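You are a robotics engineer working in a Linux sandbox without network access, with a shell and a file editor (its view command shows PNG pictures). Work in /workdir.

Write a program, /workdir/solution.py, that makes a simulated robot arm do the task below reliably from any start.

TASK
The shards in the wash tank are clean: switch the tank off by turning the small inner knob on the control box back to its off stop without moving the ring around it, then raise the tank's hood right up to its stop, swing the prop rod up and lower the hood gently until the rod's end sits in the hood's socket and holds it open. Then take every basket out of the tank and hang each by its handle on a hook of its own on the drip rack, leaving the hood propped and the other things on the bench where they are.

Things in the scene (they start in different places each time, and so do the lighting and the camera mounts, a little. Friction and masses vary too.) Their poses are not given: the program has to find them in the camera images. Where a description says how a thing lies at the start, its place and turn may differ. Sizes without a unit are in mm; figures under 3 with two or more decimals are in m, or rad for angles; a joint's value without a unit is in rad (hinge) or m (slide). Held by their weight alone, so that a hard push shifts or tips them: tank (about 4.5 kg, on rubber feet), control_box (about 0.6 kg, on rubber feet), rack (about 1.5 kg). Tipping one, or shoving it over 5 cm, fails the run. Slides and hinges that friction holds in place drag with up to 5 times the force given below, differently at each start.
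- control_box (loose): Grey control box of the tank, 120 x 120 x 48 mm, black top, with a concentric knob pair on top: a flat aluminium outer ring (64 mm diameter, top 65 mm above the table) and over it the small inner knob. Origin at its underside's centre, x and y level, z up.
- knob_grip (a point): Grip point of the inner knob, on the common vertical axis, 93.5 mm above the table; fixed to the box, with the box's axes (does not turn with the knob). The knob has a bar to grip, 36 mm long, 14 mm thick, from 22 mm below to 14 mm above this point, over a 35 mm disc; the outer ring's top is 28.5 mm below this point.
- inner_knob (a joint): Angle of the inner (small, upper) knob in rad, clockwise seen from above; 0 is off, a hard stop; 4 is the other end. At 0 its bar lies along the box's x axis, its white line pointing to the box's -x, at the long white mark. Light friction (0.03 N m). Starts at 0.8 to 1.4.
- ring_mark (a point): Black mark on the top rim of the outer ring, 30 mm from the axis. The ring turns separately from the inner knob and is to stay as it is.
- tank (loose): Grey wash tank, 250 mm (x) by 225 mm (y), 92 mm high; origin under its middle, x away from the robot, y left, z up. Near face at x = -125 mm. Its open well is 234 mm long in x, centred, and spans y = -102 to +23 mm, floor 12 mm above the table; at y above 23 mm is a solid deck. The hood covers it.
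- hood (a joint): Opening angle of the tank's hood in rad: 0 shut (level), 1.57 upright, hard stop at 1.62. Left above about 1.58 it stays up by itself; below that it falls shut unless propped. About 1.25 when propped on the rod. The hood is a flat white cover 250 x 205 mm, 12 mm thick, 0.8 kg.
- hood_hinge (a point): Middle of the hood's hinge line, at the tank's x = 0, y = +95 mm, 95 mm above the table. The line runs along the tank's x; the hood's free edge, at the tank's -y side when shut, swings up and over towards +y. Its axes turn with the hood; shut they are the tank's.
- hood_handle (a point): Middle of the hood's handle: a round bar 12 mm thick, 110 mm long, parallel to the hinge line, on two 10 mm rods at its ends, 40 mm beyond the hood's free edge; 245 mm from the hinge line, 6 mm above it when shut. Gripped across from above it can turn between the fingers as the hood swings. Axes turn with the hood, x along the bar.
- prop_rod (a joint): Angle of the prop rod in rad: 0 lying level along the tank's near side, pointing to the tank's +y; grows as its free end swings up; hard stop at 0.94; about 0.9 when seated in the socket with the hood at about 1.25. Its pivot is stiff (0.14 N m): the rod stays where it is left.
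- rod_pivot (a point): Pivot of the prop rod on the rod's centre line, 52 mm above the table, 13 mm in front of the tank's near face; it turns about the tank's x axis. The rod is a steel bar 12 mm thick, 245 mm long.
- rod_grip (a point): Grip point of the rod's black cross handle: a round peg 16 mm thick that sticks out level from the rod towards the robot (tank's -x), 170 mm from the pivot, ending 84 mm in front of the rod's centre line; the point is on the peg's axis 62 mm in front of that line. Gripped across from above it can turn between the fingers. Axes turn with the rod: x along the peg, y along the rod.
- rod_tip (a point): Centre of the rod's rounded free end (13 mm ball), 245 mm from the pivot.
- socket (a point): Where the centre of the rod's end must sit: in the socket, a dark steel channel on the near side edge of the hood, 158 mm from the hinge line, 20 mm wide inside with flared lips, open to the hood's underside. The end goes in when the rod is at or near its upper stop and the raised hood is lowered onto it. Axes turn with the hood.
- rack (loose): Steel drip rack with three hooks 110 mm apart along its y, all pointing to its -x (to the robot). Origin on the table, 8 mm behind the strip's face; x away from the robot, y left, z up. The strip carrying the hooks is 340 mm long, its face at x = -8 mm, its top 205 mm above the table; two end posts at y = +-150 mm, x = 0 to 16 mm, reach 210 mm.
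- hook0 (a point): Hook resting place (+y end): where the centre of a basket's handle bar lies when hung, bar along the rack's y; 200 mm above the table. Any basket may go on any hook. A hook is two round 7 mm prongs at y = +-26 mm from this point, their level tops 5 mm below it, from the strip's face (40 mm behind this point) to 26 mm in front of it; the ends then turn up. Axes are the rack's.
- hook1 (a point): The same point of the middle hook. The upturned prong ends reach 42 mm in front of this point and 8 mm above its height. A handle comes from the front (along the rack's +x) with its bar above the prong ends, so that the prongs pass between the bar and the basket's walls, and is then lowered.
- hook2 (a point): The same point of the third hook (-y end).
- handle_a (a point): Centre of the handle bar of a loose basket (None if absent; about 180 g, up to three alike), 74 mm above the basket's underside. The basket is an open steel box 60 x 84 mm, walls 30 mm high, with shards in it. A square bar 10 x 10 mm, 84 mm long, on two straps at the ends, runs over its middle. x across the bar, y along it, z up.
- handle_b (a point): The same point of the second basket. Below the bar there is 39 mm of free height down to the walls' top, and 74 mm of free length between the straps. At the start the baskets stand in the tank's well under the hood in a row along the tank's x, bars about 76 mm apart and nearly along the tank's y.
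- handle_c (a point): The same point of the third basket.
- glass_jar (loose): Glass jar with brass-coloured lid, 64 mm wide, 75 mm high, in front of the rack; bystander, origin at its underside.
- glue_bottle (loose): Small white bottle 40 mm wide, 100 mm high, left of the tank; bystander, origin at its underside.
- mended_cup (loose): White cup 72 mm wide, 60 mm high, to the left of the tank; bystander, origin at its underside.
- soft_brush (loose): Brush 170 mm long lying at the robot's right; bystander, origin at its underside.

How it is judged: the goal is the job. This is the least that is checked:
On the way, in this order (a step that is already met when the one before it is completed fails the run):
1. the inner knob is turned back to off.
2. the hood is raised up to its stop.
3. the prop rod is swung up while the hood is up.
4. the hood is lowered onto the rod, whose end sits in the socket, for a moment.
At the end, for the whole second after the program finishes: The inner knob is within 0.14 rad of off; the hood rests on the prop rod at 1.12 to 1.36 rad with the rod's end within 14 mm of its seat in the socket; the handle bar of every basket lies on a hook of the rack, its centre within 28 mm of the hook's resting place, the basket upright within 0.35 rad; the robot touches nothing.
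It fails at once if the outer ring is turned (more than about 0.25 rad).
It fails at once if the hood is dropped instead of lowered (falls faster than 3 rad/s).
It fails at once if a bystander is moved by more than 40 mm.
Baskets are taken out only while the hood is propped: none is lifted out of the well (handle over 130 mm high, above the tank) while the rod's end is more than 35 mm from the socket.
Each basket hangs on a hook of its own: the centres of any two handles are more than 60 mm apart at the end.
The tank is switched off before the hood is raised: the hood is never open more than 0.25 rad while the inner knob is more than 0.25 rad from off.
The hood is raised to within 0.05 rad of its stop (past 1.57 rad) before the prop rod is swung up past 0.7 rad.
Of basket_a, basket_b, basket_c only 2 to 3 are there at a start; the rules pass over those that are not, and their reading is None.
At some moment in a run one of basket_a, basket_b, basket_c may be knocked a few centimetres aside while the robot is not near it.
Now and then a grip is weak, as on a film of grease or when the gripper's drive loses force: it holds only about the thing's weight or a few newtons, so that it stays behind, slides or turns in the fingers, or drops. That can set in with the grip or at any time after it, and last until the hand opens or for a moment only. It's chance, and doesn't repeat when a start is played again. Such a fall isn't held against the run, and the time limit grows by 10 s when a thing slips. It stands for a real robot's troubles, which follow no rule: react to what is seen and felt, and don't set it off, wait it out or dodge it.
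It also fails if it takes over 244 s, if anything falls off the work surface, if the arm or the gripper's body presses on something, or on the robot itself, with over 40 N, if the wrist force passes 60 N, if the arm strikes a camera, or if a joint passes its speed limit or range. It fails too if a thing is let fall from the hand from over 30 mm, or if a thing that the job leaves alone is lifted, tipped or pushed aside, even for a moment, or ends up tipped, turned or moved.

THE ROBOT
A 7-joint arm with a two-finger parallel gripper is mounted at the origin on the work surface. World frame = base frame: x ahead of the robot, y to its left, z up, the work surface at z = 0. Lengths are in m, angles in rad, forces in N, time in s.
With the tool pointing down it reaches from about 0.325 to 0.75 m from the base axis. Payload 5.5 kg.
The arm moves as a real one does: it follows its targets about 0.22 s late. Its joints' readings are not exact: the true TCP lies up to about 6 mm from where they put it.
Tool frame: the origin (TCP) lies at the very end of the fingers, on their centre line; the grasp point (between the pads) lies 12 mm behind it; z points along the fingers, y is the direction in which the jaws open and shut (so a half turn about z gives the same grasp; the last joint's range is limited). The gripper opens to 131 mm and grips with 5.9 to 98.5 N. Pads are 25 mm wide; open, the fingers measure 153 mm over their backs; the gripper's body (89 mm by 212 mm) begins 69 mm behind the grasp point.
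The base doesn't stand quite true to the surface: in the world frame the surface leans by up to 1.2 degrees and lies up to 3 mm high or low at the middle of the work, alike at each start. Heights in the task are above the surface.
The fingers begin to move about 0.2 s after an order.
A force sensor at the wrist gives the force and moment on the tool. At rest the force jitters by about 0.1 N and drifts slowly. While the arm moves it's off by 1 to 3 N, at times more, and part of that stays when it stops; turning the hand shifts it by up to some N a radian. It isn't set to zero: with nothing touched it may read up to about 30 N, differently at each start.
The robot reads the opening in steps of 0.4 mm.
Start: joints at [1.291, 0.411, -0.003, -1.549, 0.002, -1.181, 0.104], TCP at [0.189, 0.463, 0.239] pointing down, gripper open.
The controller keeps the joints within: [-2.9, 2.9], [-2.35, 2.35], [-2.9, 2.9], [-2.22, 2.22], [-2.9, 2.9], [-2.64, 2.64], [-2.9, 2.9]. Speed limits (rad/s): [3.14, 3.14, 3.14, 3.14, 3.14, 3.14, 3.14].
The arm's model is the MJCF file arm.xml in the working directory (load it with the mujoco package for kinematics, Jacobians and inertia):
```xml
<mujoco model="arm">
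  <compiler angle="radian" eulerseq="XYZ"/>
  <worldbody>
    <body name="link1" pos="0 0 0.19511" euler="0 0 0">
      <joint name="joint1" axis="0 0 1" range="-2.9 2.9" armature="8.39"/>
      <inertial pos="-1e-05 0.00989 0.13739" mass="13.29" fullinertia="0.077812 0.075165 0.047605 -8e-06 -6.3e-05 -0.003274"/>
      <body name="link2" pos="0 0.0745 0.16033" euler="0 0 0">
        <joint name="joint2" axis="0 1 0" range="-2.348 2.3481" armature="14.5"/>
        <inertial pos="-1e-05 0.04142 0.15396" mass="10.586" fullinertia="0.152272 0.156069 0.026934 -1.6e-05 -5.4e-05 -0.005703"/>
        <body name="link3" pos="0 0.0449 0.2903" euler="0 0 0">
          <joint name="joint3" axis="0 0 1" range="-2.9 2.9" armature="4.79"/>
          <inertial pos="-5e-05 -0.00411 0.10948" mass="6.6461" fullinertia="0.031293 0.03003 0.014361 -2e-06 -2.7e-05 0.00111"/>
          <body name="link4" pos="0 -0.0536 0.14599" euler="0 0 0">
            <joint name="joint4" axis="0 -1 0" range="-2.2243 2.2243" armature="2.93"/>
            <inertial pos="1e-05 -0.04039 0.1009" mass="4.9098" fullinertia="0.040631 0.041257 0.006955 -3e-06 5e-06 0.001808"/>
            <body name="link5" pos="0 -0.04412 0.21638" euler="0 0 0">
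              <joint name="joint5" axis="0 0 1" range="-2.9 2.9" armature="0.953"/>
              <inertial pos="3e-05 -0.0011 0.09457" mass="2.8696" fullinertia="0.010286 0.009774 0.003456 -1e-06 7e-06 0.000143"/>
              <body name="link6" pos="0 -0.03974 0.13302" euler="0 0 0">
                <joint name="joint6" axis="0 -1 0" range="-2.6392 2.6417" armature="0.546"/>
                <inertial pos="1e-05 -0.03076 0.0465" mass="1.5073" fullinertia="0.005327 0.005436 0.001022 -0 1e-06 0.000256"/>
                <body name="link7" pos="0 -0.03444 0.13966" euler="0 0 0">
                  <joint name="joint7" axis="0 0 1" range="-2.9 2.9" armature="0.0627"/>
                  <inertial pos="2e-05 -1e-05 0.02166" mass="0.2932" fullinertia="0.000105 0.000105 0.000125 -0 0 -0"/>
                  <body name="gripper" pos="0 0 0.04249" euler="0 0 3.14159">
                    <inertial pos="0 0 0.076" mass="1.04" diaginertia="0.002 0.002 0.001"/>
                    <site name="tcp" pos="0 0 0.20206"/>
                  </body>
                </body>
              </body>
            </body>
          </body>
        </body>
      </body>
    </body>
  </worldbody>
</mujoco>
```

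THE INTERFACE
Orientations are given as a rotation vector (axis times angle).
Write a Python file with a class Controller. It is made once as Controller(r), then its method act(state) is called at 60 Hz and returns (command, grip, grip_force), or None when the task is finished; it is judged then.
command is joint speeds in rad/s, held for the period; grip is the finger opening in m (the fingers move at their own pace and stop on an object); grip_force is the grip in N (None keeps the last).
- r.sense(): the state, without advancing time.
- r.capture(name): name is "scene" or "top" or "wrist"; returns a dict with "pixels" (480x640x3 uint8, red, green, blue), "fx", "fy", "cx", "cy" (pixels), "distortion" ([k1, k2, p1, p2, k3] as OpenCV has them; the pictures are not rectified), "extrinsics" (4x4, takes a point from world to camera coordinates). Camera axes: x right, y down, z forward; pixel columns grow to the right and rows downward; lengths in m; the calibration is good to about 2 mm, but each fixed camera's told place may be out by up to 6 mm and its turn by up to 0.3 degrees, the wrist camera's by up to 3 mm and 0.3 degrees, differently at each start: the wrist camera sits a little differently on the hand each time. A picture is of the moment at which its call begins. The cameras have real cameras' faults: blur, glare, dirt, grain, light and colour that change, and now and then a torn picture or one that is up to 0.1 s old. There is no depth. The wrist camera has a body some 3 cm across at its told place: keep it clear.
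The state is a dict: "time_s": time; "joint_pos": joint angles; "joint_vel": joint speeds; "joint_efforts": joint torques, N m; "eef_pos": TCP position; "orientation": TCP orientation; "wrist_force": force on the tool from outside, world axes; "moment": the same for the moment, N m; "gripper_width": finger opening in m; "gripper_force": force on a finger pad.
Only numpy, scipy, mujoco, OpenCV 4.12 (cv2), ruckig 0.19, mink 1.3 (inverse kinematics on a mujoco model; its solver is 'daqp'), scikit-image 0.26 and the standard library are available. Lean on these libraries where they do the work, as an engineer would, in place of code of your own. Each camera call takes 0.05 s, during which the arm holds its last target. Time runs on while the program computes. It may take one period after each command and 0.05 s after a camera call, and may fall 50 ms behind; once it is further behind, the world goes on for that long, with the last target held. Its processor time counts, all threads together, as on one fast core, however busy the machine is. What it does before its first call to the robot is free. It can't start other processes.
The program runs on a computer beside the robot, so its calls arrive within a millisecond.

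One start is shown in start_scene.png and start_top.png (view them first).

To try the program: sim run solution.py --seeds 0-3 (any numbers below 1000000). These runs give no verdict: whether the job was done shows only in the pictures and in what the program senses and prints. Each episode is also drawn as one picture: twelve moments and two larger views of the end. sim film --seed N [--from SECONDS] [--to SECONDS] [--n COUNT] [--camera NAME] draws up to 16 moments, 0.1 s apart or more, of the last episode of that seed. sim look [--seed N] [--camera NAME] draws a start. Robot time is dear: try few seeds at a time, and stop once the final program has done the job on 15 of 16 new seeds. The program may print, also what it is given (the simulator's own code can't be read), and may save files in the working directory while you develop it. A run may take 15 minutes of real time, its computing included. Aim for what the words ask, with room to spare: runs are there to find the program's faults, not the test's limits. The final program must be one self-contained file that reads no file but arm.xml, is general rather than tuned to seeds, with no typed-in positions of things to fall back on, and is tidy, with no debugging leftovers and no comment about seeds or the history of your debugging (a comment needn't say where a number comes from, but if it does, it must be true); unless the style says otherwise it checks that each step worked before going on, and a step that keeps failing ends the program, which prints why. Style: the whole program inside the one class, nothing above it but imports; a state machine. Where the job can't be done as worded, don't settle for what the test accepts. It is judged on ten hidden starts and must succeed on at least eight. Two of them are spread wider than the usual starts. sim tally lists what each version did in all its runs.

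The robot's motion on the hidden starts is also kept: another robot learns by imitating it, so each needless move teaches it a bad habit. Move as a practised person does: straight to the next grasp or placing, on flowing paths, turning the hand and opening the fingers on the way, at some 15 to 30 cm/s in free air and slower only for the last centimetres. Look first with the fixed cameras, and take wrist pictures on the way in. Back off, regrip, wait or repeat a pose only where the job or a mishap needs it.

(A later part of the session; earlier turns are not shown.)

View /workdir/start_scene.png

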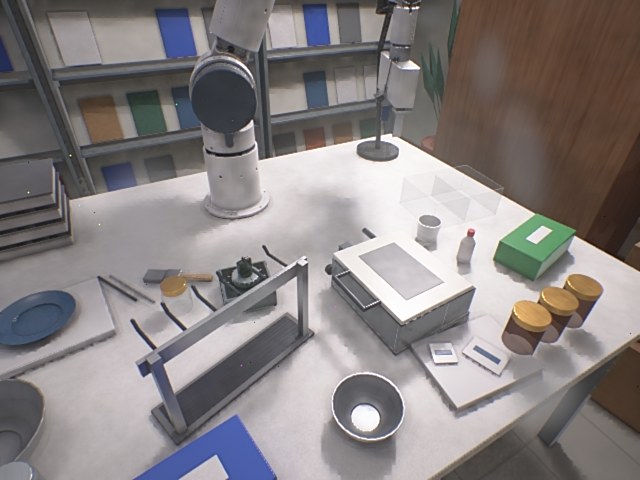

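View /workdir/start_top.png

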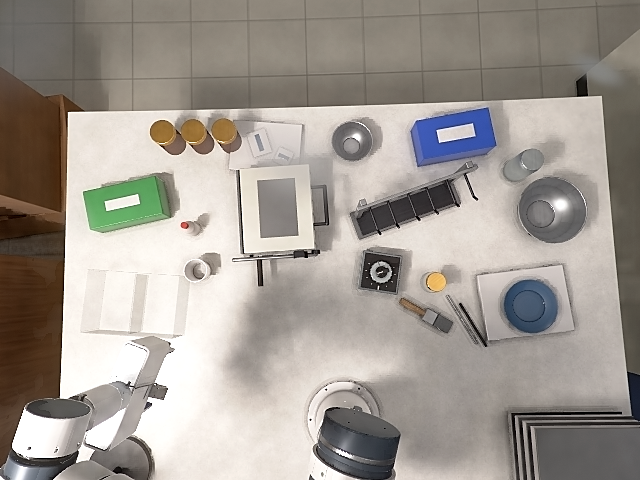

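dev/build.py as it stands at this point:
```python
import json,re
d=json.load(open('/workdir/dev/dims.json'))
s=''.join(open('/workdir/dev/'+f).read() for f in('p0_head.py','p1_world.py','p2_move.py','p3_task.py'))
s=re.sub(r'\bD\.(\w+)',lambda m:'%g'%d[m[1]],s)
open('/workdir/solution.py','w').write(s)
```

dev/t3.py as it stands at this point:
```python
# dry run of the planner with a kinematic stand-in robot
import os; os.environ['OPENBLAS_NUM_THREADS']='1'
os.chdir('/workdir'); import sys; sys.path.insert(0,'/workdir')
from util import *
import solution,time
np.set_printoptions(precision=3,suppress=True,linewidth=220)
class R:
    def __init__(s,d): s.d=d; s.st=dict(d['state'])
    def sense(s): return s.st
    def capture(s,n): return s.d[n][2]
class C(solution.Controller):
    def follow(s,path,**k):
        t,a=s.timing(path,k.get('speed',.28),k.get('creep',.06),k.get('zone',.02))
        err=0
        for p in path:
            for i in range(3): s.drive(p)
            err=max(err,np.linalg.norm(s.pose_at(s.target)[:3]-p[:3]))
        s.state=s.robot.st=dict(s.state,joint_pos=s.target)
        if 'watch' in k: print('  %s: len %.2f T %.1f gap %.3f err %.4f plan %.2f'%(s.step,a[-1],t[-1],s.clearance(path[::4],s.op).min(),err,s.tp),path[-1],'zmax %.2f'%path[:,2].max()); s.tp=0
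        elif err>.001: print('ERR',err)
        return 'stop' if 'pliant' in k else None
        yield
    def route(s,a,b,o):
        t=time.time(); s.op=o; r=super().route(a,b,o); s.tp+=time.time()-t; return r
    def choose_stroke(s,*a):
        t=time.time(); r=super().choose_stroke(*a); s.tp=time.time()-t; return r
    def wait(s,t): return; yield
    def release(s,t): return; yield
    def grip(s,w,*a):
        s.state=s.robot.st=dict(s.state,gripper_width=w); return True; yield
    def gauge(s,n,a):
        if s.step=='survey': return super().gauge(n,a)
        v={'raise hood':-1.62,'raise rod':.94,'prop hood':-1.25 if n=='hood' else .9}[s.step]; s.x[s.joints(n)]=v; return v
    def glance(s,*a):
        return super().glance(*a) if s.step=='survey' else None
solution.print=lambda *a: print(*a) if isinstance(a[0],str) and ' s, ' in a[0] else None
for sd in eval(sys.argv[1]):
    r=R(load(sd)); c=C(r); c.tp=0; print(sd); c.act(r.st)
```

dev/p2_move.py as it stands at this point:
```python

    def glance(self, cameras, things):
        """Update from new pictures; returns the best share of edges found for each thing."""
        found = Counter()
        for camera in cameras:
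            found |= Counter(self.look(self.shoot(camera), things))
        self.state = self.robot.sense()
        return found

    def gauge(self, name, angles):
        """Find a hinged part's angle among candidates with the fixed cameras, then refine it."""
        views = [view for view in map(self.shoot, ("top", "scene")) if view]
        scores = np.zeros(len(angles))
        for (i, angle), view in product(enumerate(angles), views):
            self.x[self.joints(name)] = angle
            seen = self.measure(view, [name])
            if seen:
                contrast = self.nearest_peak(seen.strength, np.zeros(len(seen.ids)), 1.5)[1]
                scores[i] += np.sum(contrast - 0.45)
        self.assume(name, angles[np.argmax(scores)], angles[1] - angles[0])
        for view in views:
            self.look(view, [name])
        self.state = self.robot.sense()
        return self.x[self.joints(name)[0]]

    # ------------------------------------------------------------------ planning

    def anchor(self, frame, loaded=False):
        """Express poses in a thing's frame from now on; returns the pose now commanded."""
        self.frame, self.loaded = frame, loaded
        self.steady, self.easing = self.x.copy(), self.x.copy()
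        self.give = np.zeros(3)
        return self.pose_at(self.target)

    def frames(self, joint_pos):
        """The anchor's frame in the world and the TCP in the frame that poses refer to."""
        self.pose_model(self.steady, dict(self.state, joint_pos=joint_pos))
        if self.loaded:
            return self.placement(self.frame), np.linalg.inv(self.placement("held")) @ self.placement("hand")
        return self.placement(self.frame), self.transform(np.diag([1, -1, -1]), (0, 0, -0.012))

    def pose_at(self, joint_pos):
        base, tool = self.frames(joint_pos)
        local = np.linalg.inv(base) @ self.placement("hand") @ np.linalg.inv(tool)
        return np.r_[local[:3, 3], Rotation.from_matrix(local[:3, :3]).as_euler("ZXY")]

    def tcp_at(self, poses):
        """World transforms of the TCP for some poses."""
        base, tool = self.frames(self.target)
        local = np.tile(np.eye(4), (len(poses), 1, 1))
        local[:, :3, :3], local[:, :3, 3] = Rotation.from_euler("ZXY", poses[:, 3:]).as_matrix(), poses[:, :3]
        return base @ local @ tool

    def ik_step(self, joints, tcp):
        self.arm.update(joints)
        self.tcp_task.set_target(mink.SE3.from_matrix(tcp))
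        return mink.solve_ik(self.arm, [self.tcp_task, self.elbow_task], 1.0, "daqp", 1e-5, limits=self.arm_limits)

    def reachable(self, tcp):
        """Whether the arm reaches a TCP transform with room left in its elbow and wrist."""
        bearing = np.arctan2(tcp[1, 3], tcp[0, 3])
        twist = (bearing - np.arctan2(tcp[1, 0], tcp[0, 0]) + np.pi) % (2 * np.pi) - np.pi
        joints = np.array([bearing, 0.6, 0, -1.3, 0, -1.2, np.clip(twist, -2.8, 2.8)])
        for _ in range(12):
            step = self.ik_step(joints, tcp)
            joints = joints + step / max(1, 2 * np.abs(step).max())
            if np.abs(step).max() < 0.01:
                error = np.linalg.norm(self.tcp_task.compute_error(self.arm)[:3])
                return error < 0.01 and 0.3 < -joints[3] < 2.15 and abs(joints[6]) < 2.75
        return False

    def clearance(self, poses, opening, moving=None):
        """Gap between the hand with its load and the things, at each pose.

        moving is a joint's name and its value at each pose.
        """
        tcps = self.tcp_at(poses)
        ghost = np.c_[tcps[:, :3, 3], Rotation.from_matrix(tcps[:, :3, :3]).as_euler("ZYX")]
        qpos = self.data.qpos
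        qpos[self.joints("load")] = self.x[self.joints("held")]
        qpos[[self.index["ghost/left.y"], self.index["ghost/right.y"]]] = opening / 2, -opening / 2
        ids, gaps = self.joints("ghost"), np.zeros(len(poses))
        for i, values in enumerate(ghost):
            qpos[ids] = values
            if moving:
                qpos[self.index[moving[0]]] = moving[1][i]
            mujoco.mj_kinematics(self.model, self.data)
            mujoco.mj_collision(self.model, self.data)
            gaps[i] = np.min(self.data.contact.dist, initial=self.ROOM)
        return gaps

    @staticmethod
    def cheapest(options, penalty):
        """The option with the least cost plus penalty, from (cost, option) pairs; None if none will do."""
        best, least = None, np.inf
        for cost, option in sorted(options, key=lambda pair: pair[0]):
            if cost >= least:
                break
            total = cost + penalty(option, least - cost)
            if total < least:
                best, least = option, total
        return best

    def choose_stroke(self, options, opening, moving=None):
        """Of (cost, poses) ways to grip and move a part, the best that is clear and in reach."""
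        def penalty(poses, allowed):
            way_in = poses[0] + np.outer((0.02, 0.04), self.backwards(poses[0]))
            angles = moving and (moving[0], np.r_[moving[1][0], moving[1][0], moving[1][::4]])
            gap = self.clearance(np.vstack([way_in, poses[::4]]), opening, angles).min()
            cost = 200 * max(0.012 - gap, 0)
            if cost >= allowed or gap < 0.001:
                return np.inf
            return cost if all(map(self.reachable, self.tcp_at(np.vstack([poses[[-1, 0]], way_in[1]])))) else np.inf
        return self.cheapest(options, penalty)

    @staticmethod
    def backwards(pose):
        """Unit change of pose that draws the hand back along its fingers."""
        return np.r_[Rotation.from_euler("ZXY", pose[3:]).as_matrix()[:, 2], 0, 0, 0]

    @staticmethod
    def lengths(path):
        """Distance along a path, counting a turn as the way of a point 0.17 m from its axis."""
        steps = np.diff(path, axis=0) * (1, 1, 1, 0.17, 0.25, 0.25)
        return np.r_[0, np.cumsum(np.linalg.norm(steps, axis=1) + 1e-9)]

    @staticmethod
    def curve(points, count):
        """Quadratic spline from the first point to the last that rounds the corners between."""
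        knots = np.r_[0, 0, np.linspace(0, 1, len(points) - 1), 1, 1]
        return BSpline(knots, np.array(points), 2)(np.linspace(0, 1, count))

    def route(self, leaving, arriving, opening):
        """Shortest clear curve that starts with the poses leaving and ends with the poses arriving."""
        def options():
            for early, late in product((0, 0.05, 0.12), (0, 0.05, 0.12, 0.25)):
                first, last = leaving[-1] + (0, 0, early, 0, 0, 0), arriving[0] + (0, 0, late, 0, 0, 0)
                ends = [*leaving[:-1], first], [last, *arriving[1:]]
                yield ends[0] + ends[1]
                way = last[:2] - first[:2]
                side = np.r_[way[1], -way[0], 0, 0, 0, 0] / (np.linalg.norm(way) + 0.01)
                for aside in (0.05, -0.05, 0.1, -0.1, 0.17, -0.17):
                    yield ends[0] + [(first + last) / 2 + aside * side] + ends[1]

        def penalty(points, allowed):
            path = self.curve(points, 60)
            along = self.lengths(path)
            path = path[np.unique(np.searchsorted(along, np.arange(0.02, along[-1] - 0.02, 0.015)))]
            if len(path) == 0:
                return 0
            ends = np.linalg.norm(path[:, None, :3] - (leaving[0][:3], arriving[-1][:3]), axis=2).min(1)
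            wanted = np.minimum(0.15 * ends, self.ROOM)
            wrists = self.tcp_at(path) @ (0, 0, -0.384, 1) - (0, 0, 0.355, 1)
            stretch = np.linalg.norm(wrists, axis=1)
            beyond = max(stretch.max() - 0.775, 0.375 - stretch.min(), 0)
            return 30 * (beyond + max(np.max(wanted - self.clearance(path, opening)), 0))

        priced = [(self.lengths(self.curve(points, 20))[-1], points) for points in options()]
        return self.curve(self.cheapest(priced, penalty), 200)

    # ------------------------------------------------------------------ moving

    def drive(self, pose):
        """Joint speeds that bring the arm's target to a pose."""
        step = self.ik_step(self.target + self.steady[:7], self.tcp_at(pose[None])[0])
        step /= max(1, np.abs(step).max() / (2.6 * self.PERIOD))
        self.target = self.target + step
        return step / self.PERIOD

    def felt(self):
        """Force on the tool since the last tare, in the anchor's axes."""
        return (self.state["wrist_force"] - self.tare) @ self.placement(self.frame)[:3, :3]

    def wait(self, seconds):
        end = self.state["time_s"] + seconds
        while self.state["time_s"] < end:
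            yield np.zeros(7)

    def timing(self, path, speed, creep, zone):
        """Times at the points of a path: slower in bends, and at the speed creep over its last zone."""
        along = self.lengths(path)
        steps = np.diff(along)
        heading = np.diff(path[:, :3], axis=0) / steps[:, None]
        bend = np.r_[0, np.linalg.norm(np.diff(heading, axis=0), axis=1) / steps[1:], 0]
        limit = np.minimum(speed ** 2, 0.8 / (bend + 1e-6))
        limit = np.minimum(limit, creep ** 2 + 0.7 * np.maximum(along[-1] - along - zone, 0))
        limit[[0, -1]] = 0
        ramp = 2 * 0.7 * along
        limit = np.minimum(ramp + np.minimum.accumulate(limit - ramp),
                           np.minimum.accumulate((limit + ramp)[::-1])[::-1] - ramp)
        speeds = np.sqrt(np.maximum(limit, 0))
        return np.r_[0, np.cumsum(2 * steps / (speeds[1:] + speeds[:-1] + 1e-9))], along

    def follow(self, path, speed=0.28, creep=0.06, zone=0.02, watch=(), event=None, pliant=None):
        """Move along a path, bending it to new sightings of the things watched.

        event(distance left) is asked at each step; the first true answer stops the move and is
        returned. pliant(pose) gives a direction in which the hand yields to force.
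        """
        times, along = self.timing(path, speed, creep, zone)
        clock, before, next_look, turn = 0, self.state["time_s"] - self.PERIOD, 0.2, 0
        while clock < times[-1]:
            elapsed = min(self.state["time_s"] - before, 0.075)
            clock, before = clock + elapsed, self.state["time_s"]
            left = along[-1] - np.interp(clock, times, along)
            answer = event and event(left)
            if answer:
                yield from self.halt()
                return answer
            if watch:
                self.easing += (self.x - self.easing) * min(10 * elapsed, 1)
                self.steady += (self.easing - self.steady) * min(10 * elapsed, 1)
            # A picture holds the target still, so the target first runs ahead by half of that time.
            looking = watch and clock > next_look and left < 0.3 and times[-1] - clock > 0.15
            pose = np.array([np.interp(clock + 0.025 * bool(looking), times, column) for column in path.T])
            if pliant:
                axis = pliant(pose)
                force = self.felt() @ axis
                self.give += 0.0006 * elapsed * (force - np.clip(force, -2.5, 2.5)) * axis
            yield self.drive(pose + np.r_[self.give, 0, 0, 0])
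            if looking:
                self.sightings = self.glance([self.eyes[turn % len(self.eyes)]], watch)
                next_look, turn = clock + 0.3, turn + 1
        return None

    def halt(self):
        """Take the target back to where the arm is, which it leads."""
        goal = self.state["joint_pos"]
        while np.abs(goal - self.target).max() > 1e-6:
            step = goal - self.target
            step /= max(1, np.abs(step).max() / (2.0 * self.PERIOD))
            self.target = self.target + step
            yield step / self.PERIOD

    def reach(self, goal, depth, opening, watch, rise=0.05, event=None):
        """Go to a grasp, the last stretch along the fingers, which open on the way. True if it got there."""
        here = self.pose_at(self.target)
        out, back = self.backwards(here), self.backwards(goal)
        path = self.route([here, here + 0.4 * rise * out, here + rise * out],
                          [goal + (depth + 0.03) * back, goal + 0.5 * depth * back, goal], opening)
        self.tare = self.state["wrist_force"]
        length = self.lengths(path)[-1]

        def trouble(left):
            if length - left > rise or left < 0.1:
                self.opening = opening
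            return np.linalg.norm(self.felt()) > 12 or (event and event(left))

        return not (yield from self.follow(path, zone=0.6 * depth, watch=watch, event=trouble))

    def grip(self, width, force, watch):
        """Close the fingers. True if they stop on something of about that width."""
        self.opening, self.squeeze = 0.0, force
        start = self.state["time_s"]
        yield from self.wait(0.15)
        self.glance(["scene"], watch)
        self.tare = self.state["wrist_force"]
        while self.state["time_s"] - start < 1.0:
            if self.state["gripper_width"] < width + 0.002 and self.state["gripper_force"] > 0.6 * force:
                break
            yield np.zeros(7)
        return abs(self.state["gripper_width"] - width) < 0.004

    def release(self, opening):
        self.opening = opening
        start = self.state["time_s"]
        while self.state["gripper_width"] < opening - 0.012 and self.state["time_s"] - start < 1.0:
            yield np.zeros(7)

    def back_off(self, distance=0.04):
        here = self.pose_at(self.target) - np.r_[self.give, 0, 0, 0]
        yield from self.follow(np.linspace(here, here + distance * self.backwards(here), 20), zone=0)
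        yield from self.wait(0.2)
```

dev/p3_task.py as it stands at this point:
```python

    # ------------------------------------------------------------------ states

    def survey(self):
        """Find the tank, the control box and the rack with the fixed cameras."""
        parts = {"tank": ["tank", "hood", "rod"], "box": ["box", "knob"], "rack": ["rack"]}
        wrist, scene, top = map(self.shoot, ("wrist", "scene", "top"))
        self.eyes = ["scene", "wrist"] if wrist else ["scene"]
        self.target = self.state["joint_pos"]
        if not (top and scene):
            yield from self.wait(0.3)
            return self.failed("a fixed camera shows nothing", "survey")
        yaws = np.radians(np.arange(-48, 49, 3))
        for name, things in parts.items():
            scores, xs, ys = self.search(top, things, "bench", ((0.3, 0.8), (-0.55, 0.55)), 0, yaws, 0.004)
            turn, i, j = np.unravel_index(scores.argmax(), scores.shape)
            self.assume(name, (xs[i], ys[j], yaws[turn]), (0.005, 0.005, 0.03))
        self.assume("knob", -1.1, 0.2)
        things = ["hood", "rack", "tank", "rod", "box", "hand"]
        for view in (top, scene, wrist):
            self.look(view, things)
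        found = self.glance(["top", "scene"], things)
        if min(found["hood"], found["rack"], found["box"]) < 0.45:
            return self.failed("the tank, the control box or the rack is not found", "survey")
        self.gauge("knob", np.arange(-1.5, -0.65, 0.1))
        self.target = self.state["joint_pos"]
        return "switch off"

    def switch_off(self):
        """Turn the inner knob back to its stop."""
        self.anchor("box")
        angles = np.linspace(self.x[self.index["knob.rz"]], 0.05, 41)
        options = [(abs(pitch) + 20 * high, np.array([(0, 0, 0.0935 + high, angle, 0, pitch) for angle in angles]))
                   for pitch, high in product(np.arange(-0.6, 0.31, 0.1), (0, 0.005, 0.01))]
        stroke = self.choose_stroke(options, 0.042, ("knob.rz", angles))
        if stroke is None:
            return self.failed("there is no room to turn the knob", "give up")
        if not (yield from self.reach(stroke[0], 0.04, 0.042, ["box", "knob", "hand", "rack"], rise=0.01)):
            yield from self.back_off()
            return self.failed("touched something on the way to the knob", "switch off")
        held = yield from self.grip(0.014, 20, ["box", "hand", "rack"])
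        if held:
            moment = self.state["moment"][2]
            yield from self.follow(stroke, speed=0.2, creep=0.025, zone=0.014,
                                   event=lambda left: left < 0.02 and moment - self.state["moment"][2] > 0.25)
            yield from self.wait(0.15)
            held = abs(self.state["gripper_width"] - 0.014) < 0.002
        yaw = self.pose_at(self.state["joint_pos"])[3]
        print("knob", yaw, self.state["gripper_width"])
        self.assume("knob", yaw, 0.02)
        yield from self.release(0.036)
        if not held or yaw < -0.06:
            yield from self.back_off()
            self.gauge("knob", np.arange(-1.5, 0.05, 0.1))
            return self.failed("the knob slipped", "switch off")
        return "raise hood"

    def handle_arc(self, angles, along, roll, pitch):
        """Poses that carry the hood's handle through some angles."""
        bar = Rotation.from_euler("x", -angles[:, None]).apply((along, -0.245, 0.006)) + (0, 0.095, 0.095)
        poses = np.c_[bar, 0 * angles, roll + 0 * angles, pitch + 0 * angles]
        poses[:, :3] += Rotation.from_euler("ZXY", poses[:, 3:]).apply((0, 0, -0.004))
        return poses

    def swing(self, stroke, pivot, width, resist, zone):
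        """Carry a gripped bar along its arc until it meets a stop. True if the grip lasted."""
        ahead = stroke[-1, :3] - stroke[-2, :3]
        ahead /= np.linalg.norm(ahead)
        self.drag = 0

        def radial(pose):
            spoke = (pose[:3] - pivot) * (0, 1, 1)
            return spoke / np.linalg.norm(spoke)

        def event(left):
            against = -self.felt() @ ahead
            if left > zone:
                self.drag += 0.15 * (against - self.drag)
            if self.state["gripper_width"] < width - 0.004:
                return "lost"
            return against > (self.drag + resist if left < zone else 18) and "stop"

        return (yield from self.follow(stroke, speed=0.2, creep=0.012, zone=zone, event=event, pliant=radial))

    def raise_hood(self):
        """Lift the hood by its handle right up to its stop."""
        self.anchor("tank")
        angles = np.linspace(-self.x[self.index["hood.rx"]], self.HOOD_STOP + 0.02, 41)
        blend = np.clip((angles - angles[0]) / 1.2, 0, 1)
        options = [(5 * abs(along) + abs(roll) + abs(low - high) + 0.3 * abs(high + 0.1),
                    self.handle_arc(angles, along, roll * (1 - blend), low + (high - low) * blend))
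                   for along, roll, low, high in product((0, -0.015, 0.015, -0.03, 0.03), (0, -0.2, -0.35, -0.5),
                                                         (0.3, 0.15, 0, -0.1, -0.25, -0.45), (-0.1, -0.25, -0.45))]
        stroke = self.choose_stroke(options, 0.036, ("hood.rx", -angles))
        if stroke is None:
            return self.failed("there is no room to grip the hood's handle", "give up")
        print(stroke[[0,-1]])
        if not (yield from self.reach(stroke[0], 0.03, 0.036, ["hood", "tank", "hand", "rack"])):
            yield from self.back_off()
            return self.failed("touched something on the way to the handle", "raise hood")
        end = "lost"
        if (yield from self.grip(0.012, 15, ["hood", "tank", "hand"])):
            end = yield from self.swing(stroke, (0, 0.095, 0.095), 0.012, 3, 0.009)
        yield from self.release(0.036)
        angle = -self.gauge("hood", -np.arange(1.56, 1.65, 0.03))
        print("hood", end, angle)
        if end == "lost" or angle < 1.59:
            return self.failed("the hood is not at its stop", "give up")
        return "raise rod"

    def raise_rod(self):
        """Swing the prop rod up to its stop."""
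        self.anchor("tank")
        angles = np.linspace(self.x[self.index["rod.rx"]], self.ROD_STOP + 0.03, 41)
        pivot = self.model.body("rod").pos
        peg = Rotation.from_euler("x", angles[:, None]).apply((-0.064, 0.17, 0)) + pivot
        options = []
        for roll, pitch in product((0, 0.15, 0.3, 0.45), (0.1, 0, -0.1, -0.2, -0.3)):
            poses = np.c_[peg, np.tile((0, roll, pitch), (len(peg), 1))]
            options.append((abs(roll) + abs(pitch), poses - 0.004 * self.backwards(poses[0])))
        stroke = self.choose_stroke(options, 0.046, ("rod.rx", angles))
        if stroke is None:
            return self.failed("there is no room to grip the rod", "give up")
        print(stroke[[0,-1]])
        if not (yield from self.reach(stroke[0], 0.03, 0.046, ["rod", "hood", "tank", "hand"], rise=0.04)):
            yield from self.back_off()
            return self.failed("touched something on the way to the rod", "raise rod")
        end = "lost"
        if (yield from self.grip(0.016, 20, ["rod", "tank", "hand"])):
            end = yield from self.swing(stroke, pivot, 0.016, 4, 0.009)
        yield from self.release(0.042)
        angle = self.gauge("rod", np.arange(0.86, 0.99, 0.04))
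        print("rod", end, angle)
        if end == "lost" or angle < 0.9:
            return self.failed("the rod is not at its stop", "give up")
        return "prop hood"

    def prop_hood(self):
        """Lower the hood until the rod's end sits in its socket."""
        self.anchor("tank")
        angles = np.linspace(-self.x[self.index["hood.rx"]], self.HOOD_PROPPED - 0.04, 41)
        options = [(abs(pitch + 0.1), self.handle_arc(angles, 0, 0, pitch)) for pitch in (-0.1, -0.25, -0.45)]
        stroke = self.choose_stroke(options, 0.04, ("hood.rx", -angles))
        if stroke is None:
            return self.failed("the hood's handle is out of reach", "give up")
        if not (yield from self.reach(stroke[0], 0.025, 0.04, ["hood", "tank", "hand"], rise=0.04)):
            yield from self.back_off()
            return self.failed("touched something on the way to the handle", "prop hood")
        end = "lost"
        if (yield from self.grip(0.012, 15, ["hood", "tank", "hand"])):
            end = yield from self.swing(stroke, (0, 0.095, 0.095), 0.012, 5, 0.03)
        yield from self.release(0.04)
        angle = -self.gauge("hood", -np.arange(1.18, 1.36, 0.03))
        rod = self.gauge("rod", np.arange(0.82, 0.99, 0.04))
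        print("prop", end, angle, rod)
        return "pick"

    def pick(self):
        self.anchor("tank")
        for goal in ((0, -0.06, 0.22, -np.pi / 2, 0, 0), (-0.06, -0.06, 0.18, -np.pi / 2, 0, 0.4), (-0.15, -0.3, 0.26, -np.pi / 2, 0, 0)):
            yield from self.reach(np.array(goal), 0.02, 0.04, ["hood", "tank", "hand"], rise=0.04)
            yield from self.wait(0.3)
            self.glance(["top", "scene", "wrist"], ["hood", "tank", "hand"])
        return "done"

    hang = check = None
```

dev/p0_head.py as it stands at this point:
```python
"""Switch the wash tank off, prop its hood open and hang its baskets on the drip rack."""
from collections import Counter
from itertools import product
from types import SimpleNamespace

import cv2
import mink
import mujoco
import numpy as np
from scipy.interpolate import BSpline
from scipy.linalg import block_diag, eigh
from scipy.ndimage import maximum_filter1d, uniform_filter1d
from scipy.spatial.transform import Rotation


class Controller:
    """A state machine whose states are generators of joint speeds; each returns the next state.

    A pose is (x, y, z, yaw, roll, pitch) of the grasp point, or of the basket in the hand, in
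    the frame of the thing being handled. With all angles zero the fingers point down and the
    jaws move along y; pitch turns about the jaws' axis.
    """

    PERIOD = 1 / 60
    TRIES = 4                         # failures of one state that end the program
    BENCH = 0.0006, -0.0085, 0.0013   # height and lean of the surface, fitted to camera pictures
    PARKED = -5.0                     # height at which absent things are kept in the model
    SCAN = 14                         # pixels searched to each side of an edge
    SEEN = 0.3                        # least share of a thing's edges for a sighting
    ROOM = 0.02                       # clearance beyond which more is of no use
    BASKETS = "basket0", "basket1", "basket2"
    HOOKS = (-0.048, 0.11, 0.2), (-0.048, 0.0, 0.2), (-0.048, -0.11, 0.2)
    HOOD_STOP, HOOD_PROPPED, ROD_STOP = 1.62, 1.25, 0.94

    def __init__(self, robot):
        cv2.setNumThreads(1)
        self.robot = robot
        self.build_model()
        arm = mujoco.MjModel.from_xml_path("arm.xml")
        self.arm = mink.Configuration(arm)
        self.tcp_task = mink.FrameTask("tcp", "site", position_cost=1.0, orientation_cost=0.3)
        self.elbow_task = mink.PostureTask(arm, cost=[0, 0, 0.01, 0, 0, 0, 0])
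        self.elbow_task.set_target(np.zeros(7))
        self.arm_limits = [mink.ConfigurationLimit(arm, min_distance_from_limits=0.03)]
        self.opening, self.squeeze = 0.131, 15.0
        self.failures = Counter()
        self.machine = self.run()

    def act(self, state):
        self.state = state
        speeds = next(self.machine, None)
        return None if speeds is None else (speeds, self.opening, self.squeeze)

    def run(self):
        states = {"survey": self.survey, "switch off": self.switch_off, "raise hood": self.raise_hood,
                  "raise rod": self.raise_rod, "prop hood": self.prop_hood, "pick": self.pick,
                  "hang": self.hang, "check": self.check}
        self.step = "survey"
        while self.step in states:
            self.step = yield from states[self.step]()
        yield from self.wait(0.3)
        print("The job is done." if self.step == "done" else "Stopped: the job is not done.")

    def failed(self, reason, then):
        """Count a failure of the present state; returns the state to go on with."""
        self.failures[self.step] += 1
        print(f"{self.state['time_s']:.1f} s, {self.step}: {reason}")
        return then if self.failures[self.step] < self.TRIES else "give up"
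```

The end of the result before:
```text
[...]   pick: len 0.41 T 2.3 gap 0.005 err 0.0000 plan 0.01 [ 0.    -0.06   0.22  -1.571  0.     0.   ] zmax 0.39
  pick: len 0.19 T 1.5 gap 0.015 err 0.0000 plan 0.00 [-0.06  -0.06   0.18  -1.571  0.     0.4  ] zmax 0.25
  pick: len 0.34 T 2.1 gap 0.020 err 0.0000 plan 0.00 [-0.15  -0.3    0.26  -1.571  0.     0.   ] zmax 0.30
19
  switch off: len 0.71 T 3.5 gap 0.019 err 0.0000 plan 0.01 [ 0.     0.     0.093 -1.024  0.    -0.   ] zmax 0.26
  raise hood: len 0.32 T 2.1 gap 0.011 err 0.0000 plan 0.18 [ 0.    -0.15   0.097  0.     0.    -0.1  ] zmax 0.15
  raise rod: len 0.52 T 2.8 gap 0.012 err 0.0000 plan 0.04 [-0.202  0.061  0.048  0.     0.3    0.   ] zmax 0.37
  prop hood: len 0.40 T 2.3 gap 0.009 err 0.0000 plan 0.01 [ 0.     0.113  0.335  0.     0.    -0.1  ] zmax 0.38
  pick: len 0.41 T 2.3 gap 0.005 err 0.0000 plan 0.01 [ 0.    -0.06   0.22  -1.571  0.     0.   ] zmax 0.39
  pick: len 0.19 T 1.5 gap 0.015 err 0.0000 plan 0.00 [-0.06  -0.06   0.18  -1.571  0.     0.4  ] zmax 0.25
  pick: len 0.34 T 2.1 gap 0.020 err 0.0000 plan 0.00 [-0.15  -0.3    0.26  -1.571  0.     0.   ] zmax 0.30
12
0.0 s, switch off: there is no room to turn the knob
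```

```bash
cd /workdir/dev; cat > ed.py <<'E'
class F:
    def __init__(s,n): s.n=n; s.s=open(n).read()
    def __call__(s,a,b):
        assert s.s.count(a)==1,(s.s.count(a),a)
        s.s=s.s.replace(a,b); open(s.n,'w').write(s.s)
    def between(s,a,b,new):
        i=s.s.index(a); j=s.s.index(b,i); s.s=s.s[:i]+new+s.s[j:]; open(s.n,'w').write(s.s)
E
python - <<'E'
from ed import F
m=F('p2_move.py')
m.between('    def choose_stroke','    @staticmethod\n    def backwards','''    def choose_stroke(self, stroke, options, opening, joint=None, angles=()):
        """The poses stroke(*option) for the cheapest of (cost, option) pairs that is clear and in reach.

        The joint that the stroke moves passes through the angles.
        """
        def penalty(option, allowed):
            poses = stroke(*option)
            way_in = poses[0] + np.outer((0.02, 0.04), self.backwards(poses[0]))
            trials, values = np.vstack([way_in, poses[::4]]), np.r_[angles[:1], angles[:1], angles[::4]]
            gap = self.clearance(trials, opening, joint, values).min()
            cost = 200 * max(0.011 - gap, 0)
            if cost >= allowed or gap < 0.001:
                return np.inf
            return cost if all(map(self.reachable, self.tcp_at(trials[[-1, 2, 1, len(trials) // 2]]))) else np.inf

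        best = self.cheapest(options, penalty)
        return None if best is None else stroke(*best)

''')
m('''    def clearance(self, poses, opening, moving=None):
        """Gap between the hand with its load and the things, at each pose.

        moving is a joint's name and its value at each pose.
        """''','''    def clearance(self, poses, opening, joint=None, angles=()):
        """Gap between the hand with its load and the things at each pose, with a joint at each angle."""''')
m('''            if moving:
                qpos[self.index[moving[0]]] = moving[1][i]''','''            if joint:
                qpos[self.index[joint]] = angles[i]''')
t=F('p3_task.py')
t.between('        angles = np.linspace(self.x[self.index["knob.rz"]]','        if stroke is None','''        angles = np.linspace(self.x[self.index["knob.rz"]], 0.05, 41)

        def turn(first, last, aside, high):
            return np.c_[aside * np.cos(angles), aside * np.sin(angles), 0 * angles + 0.0935 + high,
                         angles, 0 * angles, np.linspace(first, last, len(angles))]

        options = [(abs(first) + 2 * abs(last - first) + 30 * abs(aside) + 30 * high, (first, last, aside, high))
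                   for first, last, aside, high in product(np.arange(-0.6, 0.31, 0.1), (0.2, 0, -0.1, -0.2, -0.3),
                                                           (0, -0.008), (0, 0.009))]
        stroke = self.choose_stroke(turn, options, 0.042, "knob.rz", angles)
''')
t.between('    def handle_arc','    def swing','''    def handle_stroke(self, end, options):
        """Poses that carry the hood's handle to the angle end.

        An option is the grip's place along the bar, its first roll and its first and last pitch.
        """
        angles = np.linspace(-self.x[self.index["hood.rx"]], end, 41)
        blend = np.clip(np.abs(angles - angles[0]) / 1.2, 0, 1)

        def arc(along, roll, first, last):
            bar = Rotation.from_euler("x", -angles[:, None]).apply((along, -0.245, 0.006)) + self.model.body("hood").pos
            turns = np.c_[0 * angles, roll * (1 - blend), first + (last - first) * blend]
            return np.c_[bar + Rotation.from_euler("ZXY", turns).apply((0, 0, -0.004)), turns]

        priced = [(5 * abs(along) + abs(roll) + abs(first - last) + 0.3 * abs(last + 0.1), (along, roll, first, last))
                  for along, roll, first, last in options]
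        return self.choose_stroke(arc, priced, 0.036, "hood.rx", -angles)

''')
t.between('        angles = np.linspace(-self.x[self.index["hood.rx"]], self.HOOD_STOP','        if stroke is None','''        stroke = self.handle_stroke(self.HOOD_STOP + 0.02, product(
            (0, -0.015, 0.015, -0.03, 0.03), (0, -0.2, -0.35, -0.5), (0.3, 0.15, 0, -0.1, -0.25, -0.45),
            (-0.1, -0.25, -0.45)))
''')
t.between('        options = []\n        for roll','        if stroke is None','''
        def arc(roll, pitch):
            poses = np.c_[peg, np.tile((0, roll, pitch), (len(peg), 1))]
            return poses - 0.004 * self.backwards(poses[0])

        options = [(abs(roll) + abs(pitch), (roll, pitch))
                   for roll, pitch in product((0, 0.15, 0.3, 0.45), (0.1, 0, -0.1, -0.2, -0.3))]
        stroke = self.choose_stroke(arc, options, 0.046, "rod.rx", angles)
''')
t.between('        angles = np.linspace(-self.x[self.index["hood.rx"]], self.HOOD_PROPPED','        if stroke is None','''        stroke = self.handle_stroke(self.HOOD_PROPPED - 0.04, [(0, 0, pitch, pitch) for pitch in (-0.1, -0.25, -0.45)])
''')
t('''        self.target = self.state["joint_pos"]
        if not (top''','''        if not (top''')
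t('''        self.target = self.state["joint_pos"]
        return "switch off"''','''        return "switch off"''')
t('self.grip(0.014, 20,','self.grip(0.014, 12,')
h=F('p0_head.py')
h('''        self.step = "survey"
''','''        # The arm rests a little off its first target, which the commands are added to.
        rest = self.state["joint_pos"]
        self.target = np.array(self.START) if np.allclose(rest, self.START, atol=0.02) else rest
        self.step = "survey"
''')
h('''    TRIES =''','''    START = 1.291, 0.411, -0.003, -1.549, 0.002, -1.181, 0.104
    TRIES =''')
x=F('t3.py')
x("t=time.time(); r=super().choose_stroke(*a); s.tp=time.time()-t; return r","t=time.time(); r=super().choose_stroke(*a); s.tp=time.time()-t\n        if r is not None: print('     stroke gap %.4f'%s.clearance(r,*a[2:]).min(),r[-1],end='')\n        return r")
E
python build.py; python t3.py "range(24)" | grep -v "pick\|prop hood"
```

```text
0
     stroke gap 0.0170 [0.    0.    0.093 0.05  0.    0.   ]  switch off: len 0.77 T 3.7 gap 0.019 err 0.0000 plan 0.01 [ 0.     0.     0.093 -1.209  0.    -0.   ] zmax 0.26
     stroke gap 0.0068 [ 0.     0.118  0.335  0.     0.    -0.1  ]  raise hood: len 0.29 T 2.0 gap 0.011 err 0.0000 plan 0.18 [ 0.    -0.15   0.097  0.     0.    -0.1  ] zmax 0.15
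     stroke gap 0.0150 [-0.202 -0.013  0.188  0.     0.3    0.   ]  raise rod: len 0.52 T 2.8 gap 0.012 err 0.0000 plan 0.08 [-0.202  0.061  0.048  0.     0.3    0.   ] zmax 0.37
1
     stroke gap 0.0170 [0.    0.    0.093 0.05  0.    0.   ]  switch off: len 0.80 T 3.9 gap 0.019 err 0.0000 plan 0.01 [ 0.     0.     0.093 -0.846  0.    -0.   ] zmax 0.26
     stroke gap 0.0068 [-0.03   0.118  0.335  0.     0.    -0.1  ]  raise hood: len 0.36 T 2.3 gap 0.007 err 0.0000 plan 0.22 [-0.03  -0.15   0.097  0.     0.    -0.1  ] zmax 0.15
     stroke gap 0.0150 [-0.202 -0.013  0.188  0.     0.3    0.   ]  raise rod: len 0.50 T 2.7 gap 0.012 err 0.0000 plan 0.03 [-0.202  0.061  0.048  0.     0.3    0.   ] zmax 0.37
2
     stroke gap 0.0170 [0.    0.    0.093 0.05  0.    0.   ]  switch off: len 0.73 T 3.6 gap 0.019 err 0.0000 plan 0.01 [ 0.     0.     0.093 -0.926  0.    -0.   ] zmax 0.26
     stroke gap 0.0068 [ 0.     0.118  0.335  0.     0.    -0.1  ]  raise hood: len 0.30 T 2.0 gap 0.011 err 0.0000 plan 0.17 [ 0.    -0.15   0.097  0.     0.    -0.1  ] zmax 0.15
     stroke gap 0.0150 [-0.202 -0.013  0.188  0.     0.3    0.   ]  raise rod: len 0.52 T 2.8 gap 0.012 err 0.0000 plan 0.03 [-0.202  0.061  0.048  0.     0.3    0.   ] zmax 0.37
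3
     stroke gap 0.0117 [ 0.     0.     0.093  0.05   0.    -0.1  ]  switch off: len 0.81 T 3.9 gap 0.012 err 0.0000 plan 0.01 [ 0.     0.     0.093 -1.291  0.    -0.1  ] zmax 0.26
     stroke gap 0.0068 [ 0.     0.118  0.335  0.     0.    -0.1  ]  raise hood: len 0.32 T 2.1 gap 0.011 err 0.0000 plan 0.16 [ 0.    -0.15   0.097  0.     0.    -0.1  ] zmax 0.15
     stroke gap 0.0150 [-0.202 -0.013  0.188  0.     0.3    0.   ]  raise rod: len 0.52 T 2.8 gap 0.012 err 0.0000 plan 0.03 [-0.202  0.061  0.048  0.     0.3    0.   ] zmax 0.37
4
     stroke gap 0.0170 [0.    0.    0.093 0.05  0.    0.   ]  switch off: len 0.78 T 3.8 gap 0.019 err 0.0000 plan 0.01 [ 0.     0.     0.093 -0.795  0.    -0.   ] zmax 0.26
     stroke gap 0.0068 [ 0.     0.118  0.335  0.     0.    -0.1  ]  raise hood: len 0.31 T 2.1 gap 0.011 err 0.0000 plan 0.16 [ 0.    -0.15   0.097  0.     0.    -0.1  ] zmax 0.15
     stroke gap 0.0150 [-0.202 -0.013  0.188  0.     0.3    0.   ]  raise rod: len 0.52 T 2.8 gap 0.012 err 0.0000 plan 0.06 [-0.202  0.061  0.048  0.     0.3    0.   ] zmax 0.37
5
     stroke gap 0.0170 [0.    0.    0.093 0.05  0.    0.   ]  switch off: len 0.78 T 3.8 gap 0.019 err 0.0000 plan 0.01 [ 0.     0.     0.093 -1.187  0.    -0.   ] zmax 0.26
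     stroke gap 0.0068 [ 0.     0.118  0.335  0.     0.    -0.1  ]  raise hood: len 0.36 T 2.3 gap 0.011 err 0.0000 plan 0.16 [ 0.    -0.15   0.097  0.     0.    -0.1  ] zmax 0.15
     stroke gap 0.0150 [-0.202 -0.013  0.188  0.     0.3    0.   ]  raise rod: len 0.52 T 2.8 gap 0.012 err 0.0000 plan 0.03 [-0.202  0.061  0.048  0.     0.3    0.   ] zmax 0.37
6
     stroke gap 0.0170 [0.    0.    0.093 0.05  0.    0.   ]  switch off: len 0.79 T 3.8 gap 0.019 err 0.0000 plan 0.01 [ 0.     0.     0.093 -0.81   0.    -0.   ] zmax 0.26
     stroke gap 0.0068 [ 0.     0.118  0.335  0.     0.    -0.1  ]  raise hood: len 0.35 T 2.2 gap 0.011 err 0.0000 plan 0.19 [ 0.    -0.15   0.097  0.     0.    -0.1  ] zmax 0.15
     stroke gap 0.0150 [-0.202 -0.013  0.188  0.     0.3    0.   ]  raise rod: len 0.52 T 2.8 gap 0.012 err 0.0000 plan 0.04 [-0.202  0.061  0.048  0.     0.3    0.   ] zmax 0.37
7
     stroke gap 0.0158 [ 0.     0.     0.093  0.05   0.    -0.1  ]  switch off: len 0.79 T 3.8 gap 0.017 err 0.0000 plan 0.01 [ 0.     0.     0.093 -0.81   0.    -0.1  ] zmax 0.26
     stroke gap 0.0068 [ 0.     0.118  0.335  0.     0.    -0.1  ]  raise hood: len 0.35 T 2.2 gap 0.011 err 0.0000 plan 0.19 [ 0.    -0.15   0.097  0.     0.    -0.1  ] zmax 0.15
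     stroke gap 0.0150 [-0.202 -0.013  0.188  0.     0.3    0.   ]  raise rod: len 0.52 T 2.8 gap 0.012 err 0.0000 plan 0.04 [-0.202  0.061  0.048  0.     0.3    0.   ] zmax 0.37
8
     stroke gap 0.0170 [0.    0.    0.093 0.05  0.    0.   ]  switch off: len 0.93 T 4.3 gap 0.019 err 0.0000 plan 0.01 [ 0.     0.     0.093 -1.393  0.    -0.   ] zmax 0.26
     stroke gap 0.0040 [ 0.     0.118  0.335  0.    -0.    -0.1  ]  raise hood: len 0.46 T 2.6 gap 0.004 err 0.0000 plan 0.30 [ 0.    -0.152  0.098  0.    -0.5   -0.1  ] zmax 0.19
     stroke gap 0.0150 [-0.202 -0.013  0.188  0.     0.3    0.   ]  raise rod: len 0.52 T 2.8 gap 0.012 err 0.0000 plan 0.04 [-0.202  0.061  0.048  0.     0.3    0.   ] zmax 0.37
9
     stroke gap 0.0139 [0.    0.    0.093 0.05  0.    0.   ]  switch off: len 0.69 T 3.5 gap 0.019 err 0.0000 plan 0.01 [ 0.     0.     0.093 -0.954  0.    -0.   ] zmax 0.26
     stroke gap 0.0068 [ 0.     0.118  0.335  0.     0.    -0.1  ]  raise hood: len 0.31 T 2.1 gap 0.011 err 0.0000 plan 0.19 [ 0.    -0.15   0.097  0.     0.    -0.1  ] zmax 0.15
     stroke gap 0.0150 [-0.202 -0.013  0.188  0.     0.3    0.   ]  raise rod: len 0.52 T 2.8 gap 0.012 err 0.0000 plan 0.04 [-0.202  0.061  0.048  0.     0.3    0.   ] zmax 0.37
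10
     stroke gap 0.0114 [-0.008 -0.     0.093  0.05   0.    -0.2  ]  switch off: len 0.77 T 3.7 gap 0.011 err 0.0000 plan 0.03 [-0.006  0.006  0.093 -0.79   0.    -0.2  ] zmax 0.26
     stroke gap 0.0070 [ 0.     0.118  0.335  0.    -0.    -0.1  ]  raise hood: len 0.45 T 2.6 gap 0.007 err 0.0000 plan 0.28 [ 0.    -0.151  0.097  0.    -0.35   0.   ] zmax 0.15
     stroke gap 0.0150 [-0.202 -0.013  0.188  0.     0.3    0.   ]  raise rod: len 0.52 T 2.8 gap 0.012 err 0.0000 plan 0.06 [-0.202  0.061  0.048  0.     0.3    0.   ] zmax 0.37
11
     stroke gap 0.0170 [0.    0.    0.093 0.05  0.    0.   ]  switch off: len 0.83 T 4.0 gap 0.019 err 0.0000 plan 0.01 [ 0.     0.     0.093 -0.987  0.    -0.   ] zmax 0.26
     stroke gap 0.0068 [ 0.     0.118  0.335  0.     0.    -0.1  ]  raise hood: len 0.29 T 2.0 gap 0.011 err 0.0000 plan 0.20 [ 0.    -0.15   0.097  0.     0.    -0.1  ] zmax 0.15
     stroke gap 0.0150 [-0.202 -0.013  0.188  0.     0.3    0.   ]  raise rod: len 0.52 T 2.8 gap 0.012 err 0.0000 plan 0.04 [-0.202  0.061  0.048  0.     0.3    0.   ] zmax 0.37
12
0.0 s, switch off: there is no room to turn the knob
13
     stroke gap 0.0170 [0.    0.    0.093 0.05  0.    0.   ]  switch off: len 0.83 T 4.0 gap 0.019 err 0.0000 plan 0.01 [ 0.     0.     0.093 -1.412  0.    -0.   ] zmax 0.26
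     stroke gap 0.0068 [ 0.     0.118  0.335  0.     0.    -0.1  ]  raise hood: len 0.30 T 2.0 gap 0.011 err 0.0000 plan 0.19 [ 0.    -0.15   0.097  0.     0.    -0.1  ] zmax 0.15
     stroke gap 0.0150 [-0.202 -0.013  0.188  0.     0.3    0.   ]  raise rod: len 0.52 T 2.8 gap 0.012 err 0.0000 plan 0.04 [-0.202  0.061  0.048  0.     0.3    0.   ] zmax 0.37
14
     stroke gap 0.0170 [0.    0.    0.093 0.05  0.    0.   ]  switch off: len 0.88 T 4.2 gap 0.019 err 0.0000 plan 0.01 [ 0.     0.     0.093 -1.506  0.    -0.   ] zmax 0.26
     stroke gap 0.0068 [ 0.     0.118  0.335  0.     0.    -0.1  ]  raise hood: len 0.34 T 2.2 gap 0.011 err 0.0000 plan 0.18 [ 0.    -0.15   0.097  0.     0.    -0.1  ] zmax 0.15
     stroke gap 0.0150 [-0.202 -0.013  0.188  0.     0.3    0.   ]  raise rod: len 0.52 T 2.8 gap 0.012 err 0.0000 plan 0.04 [-0.202  0.061  0.048  0.     0.3    0.   ] zmax 0.37
15
0.0 s, switch off: there is no room to turn the knob
16
     stroke gap 0.0047 [0.    0.    0.093 0.05  0.    0.   ]  switch off: len 0.78 T 3.8 gap 0.019 err 0.0000 plan 0.07 [ 0.     0.     0.093 -1.296  0.    -0.   ] zmax 0.26
     stroke gap 0.0068 [ 0.     0.118  0.335  0.     0.    -0.1  ]  raise hood: len 0.32 T 2.1 gap 0.006 err 0.0000 plan 0.19 [ 0.    -0.15   0.097  0.     0.    -0.1  ] zmax 0.15
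     stroke gap 0.0150 [-0.202 -0.013  0.188  0.     0.3    0.   ]  raise rod: len 0.52 T 2.8 gap 0.012 err 0.0000 plan 0.04 [-0.202  0.061  0.048  0.     0.3    0.   ] zmax 0.37
17
     stroke gap 0.0158 [ 0.     0.     0.093  0.05   0.    -0.1  ]  switch off: len 0.80 T 3.9 gap 0.017 err 0.0000 plan 0.01 [ 0.     0.     0.093 -0.837  0.    -0.1  ] zmax 0.26
     stroke gap 0.0068 [ 0.     0.118  0.335  0.    -0.    -0.1  ]  raise hood: len 0.37 T 2.3 gap -0.233 err 0.0000 plan 0.26 [ 0.    -0.151  0.097  0.    -0.35  -0.1  ] zmax 0.15
     stroke gap 0.0150 [-0.202 -0.013  0.188  0.     0.3    0.   ]  raise rod: len 0.52 T 2.8 gap 0.012 err 0.0000 plan 0.04 [-0.202  0.061  0.048  0.     0.3    0.   ] zmax 0.37
18
0.0 s, switch off: there is no room to turn the knob
19
     stroke gap 0.0170 [0.    0.    0.093 0.05  0.    0.   ]  switch off: len 0.71 T 3.5 gap 0.019 err 0.0000 plan 0.01 [ 0.     0.     0.093 -1.024  0.    -0.   ] zmax 0.26
     stroke gap 0.0068 [ 0.     0.118  0.335  0.     0.    -0.1  ]  raise hood: len 0.32 T 2.1 gap 0.011 err 0.0000 plan 0.19 [ 0.    -0.15   0.097  0.     0.    -0.1  ] zmax 0.15
     stroke gap 0.0150 [-0.202 -0.013  0.188  0.     0.3    0.   ]  raise rod: len 0.52 T 2.8 gap 0.012 err 0.0000 plan 0.04 [-0.202  0.061  0.048  0.     0.3    0.   ] zmax 0.37
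20
     stroke gap 0.0098 [-0.008 -0.     0.093  0.05   0.    -0.2  ]  switch off: len 0.83 T 3.9 gap 0.010 err 0.0000 plan 0.10 [-0.005  0.006  0.093 -0.878  0.    -0.3  ] zmax 0.26
     stroke gap 0.0068 [ 0.     0.118  0.335  0.     0.    -0.1  ]  raise hood: len 0.34 T 2.2 gap -0.339 err 0.0000 plan 0.20 [ 0.    -0.15   0.097  0.     0.    -0.1  ] zmax 0.15
     stroke gap 0.0150 [-0.202 -0.013  0.188  0.     0.3    0.   ]  raise rod: len 0.52 T 2.8 gap 0.012 err 0.0000 plan 0.04 [-0.202  0.061  0.048  0.     0.3    0.   ] zmax 0.37
21
     stroke gap 0.0148 [ 0.     0.     0.093  0.05   0.    -0.2  ]  switch off: len 0.76 T 3.7 gap 0.017 err 0.0000 plan 0.01 [ 0.     0.     0.093 -1.305  0.    -0.2  ] zmax 0.26
     stroke gap 0.0068 [ 0.     0.118  0.335  0.     0.    -0.1  ]  raise hood: len 0.32 T 2.1 gap 0.011 err 0.0000 plan 0.19 [ 0.    -0.15   0.097  0.     0.    -0.1  ] zmax 0.15
     stroke gap 0.0150 [-0.202 -0.013  0.188  0.     0.3    0.   ]  raise rod: len 0.52 T 2.8 gap 0.012 err 0.0000 plan 0.04 [-0.202  0.061  0.048  0.     0.3    0.   ] zmax 0.37
22
     stroke gap 0.0170 [0.    0.    0.093 0.05  0.    0.   ]  switch off: len 0.89 T 4.2 gap 0.019 err 0.0000 plan 0.01 [ 0.     0.     0.093 -1.417  0.    -0.   ] zmax 0.26
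     stroke gap 0.0035 [-0.03   0.118  0.335  0.     0.    -0.1  ]  raise hood: len 0.36 T 2.2 gap -0.084 err 0.0000 plan 0.29 [-0.029 -0.15   0.097  0.     0.    -0.25 ] zmax 0.15
     stroke gap 0.0150 [-0.202 -0.013  0.188  0.     0.3    0.   ]  raise rod: len 0.50 T 2.7 gap 0.012 err 0.0000 plan 0.04 [-0.202  0.061  0.048  0.     0.3    0.   ] zmax 0.37
23
     stroke gap 0.0109 [0.    0.    0.093 0.05  0.    0.   ]  switch off: len 0.85 T 4.1 gap 0.011 err 0.0000 plan 0.01 [ 0.     0.     0.093 -1.393  0.    -0.   ] zmax 0.26
     stroke gap 0.0068 [ 0.     0.118  0.335  0.     0.    -0.1  ]  raise hood: len 0.32 T 2.1 gap 0.008 err 0.0000 plan 0.21 [ 0.    -0.15   0.097  0.     0.    -0.1  ] zmax 0.15
     stroke gap 0.0150 [-0.202 -0.013  0.188  0.     0.3    0.   ]  raise rod: len 0.52 T 2.8 gap 0.012 err 0.0000 plan 0.04 [-0.202  0.061  0.048  0.     0.3    0.   ] zmax 0.37
```

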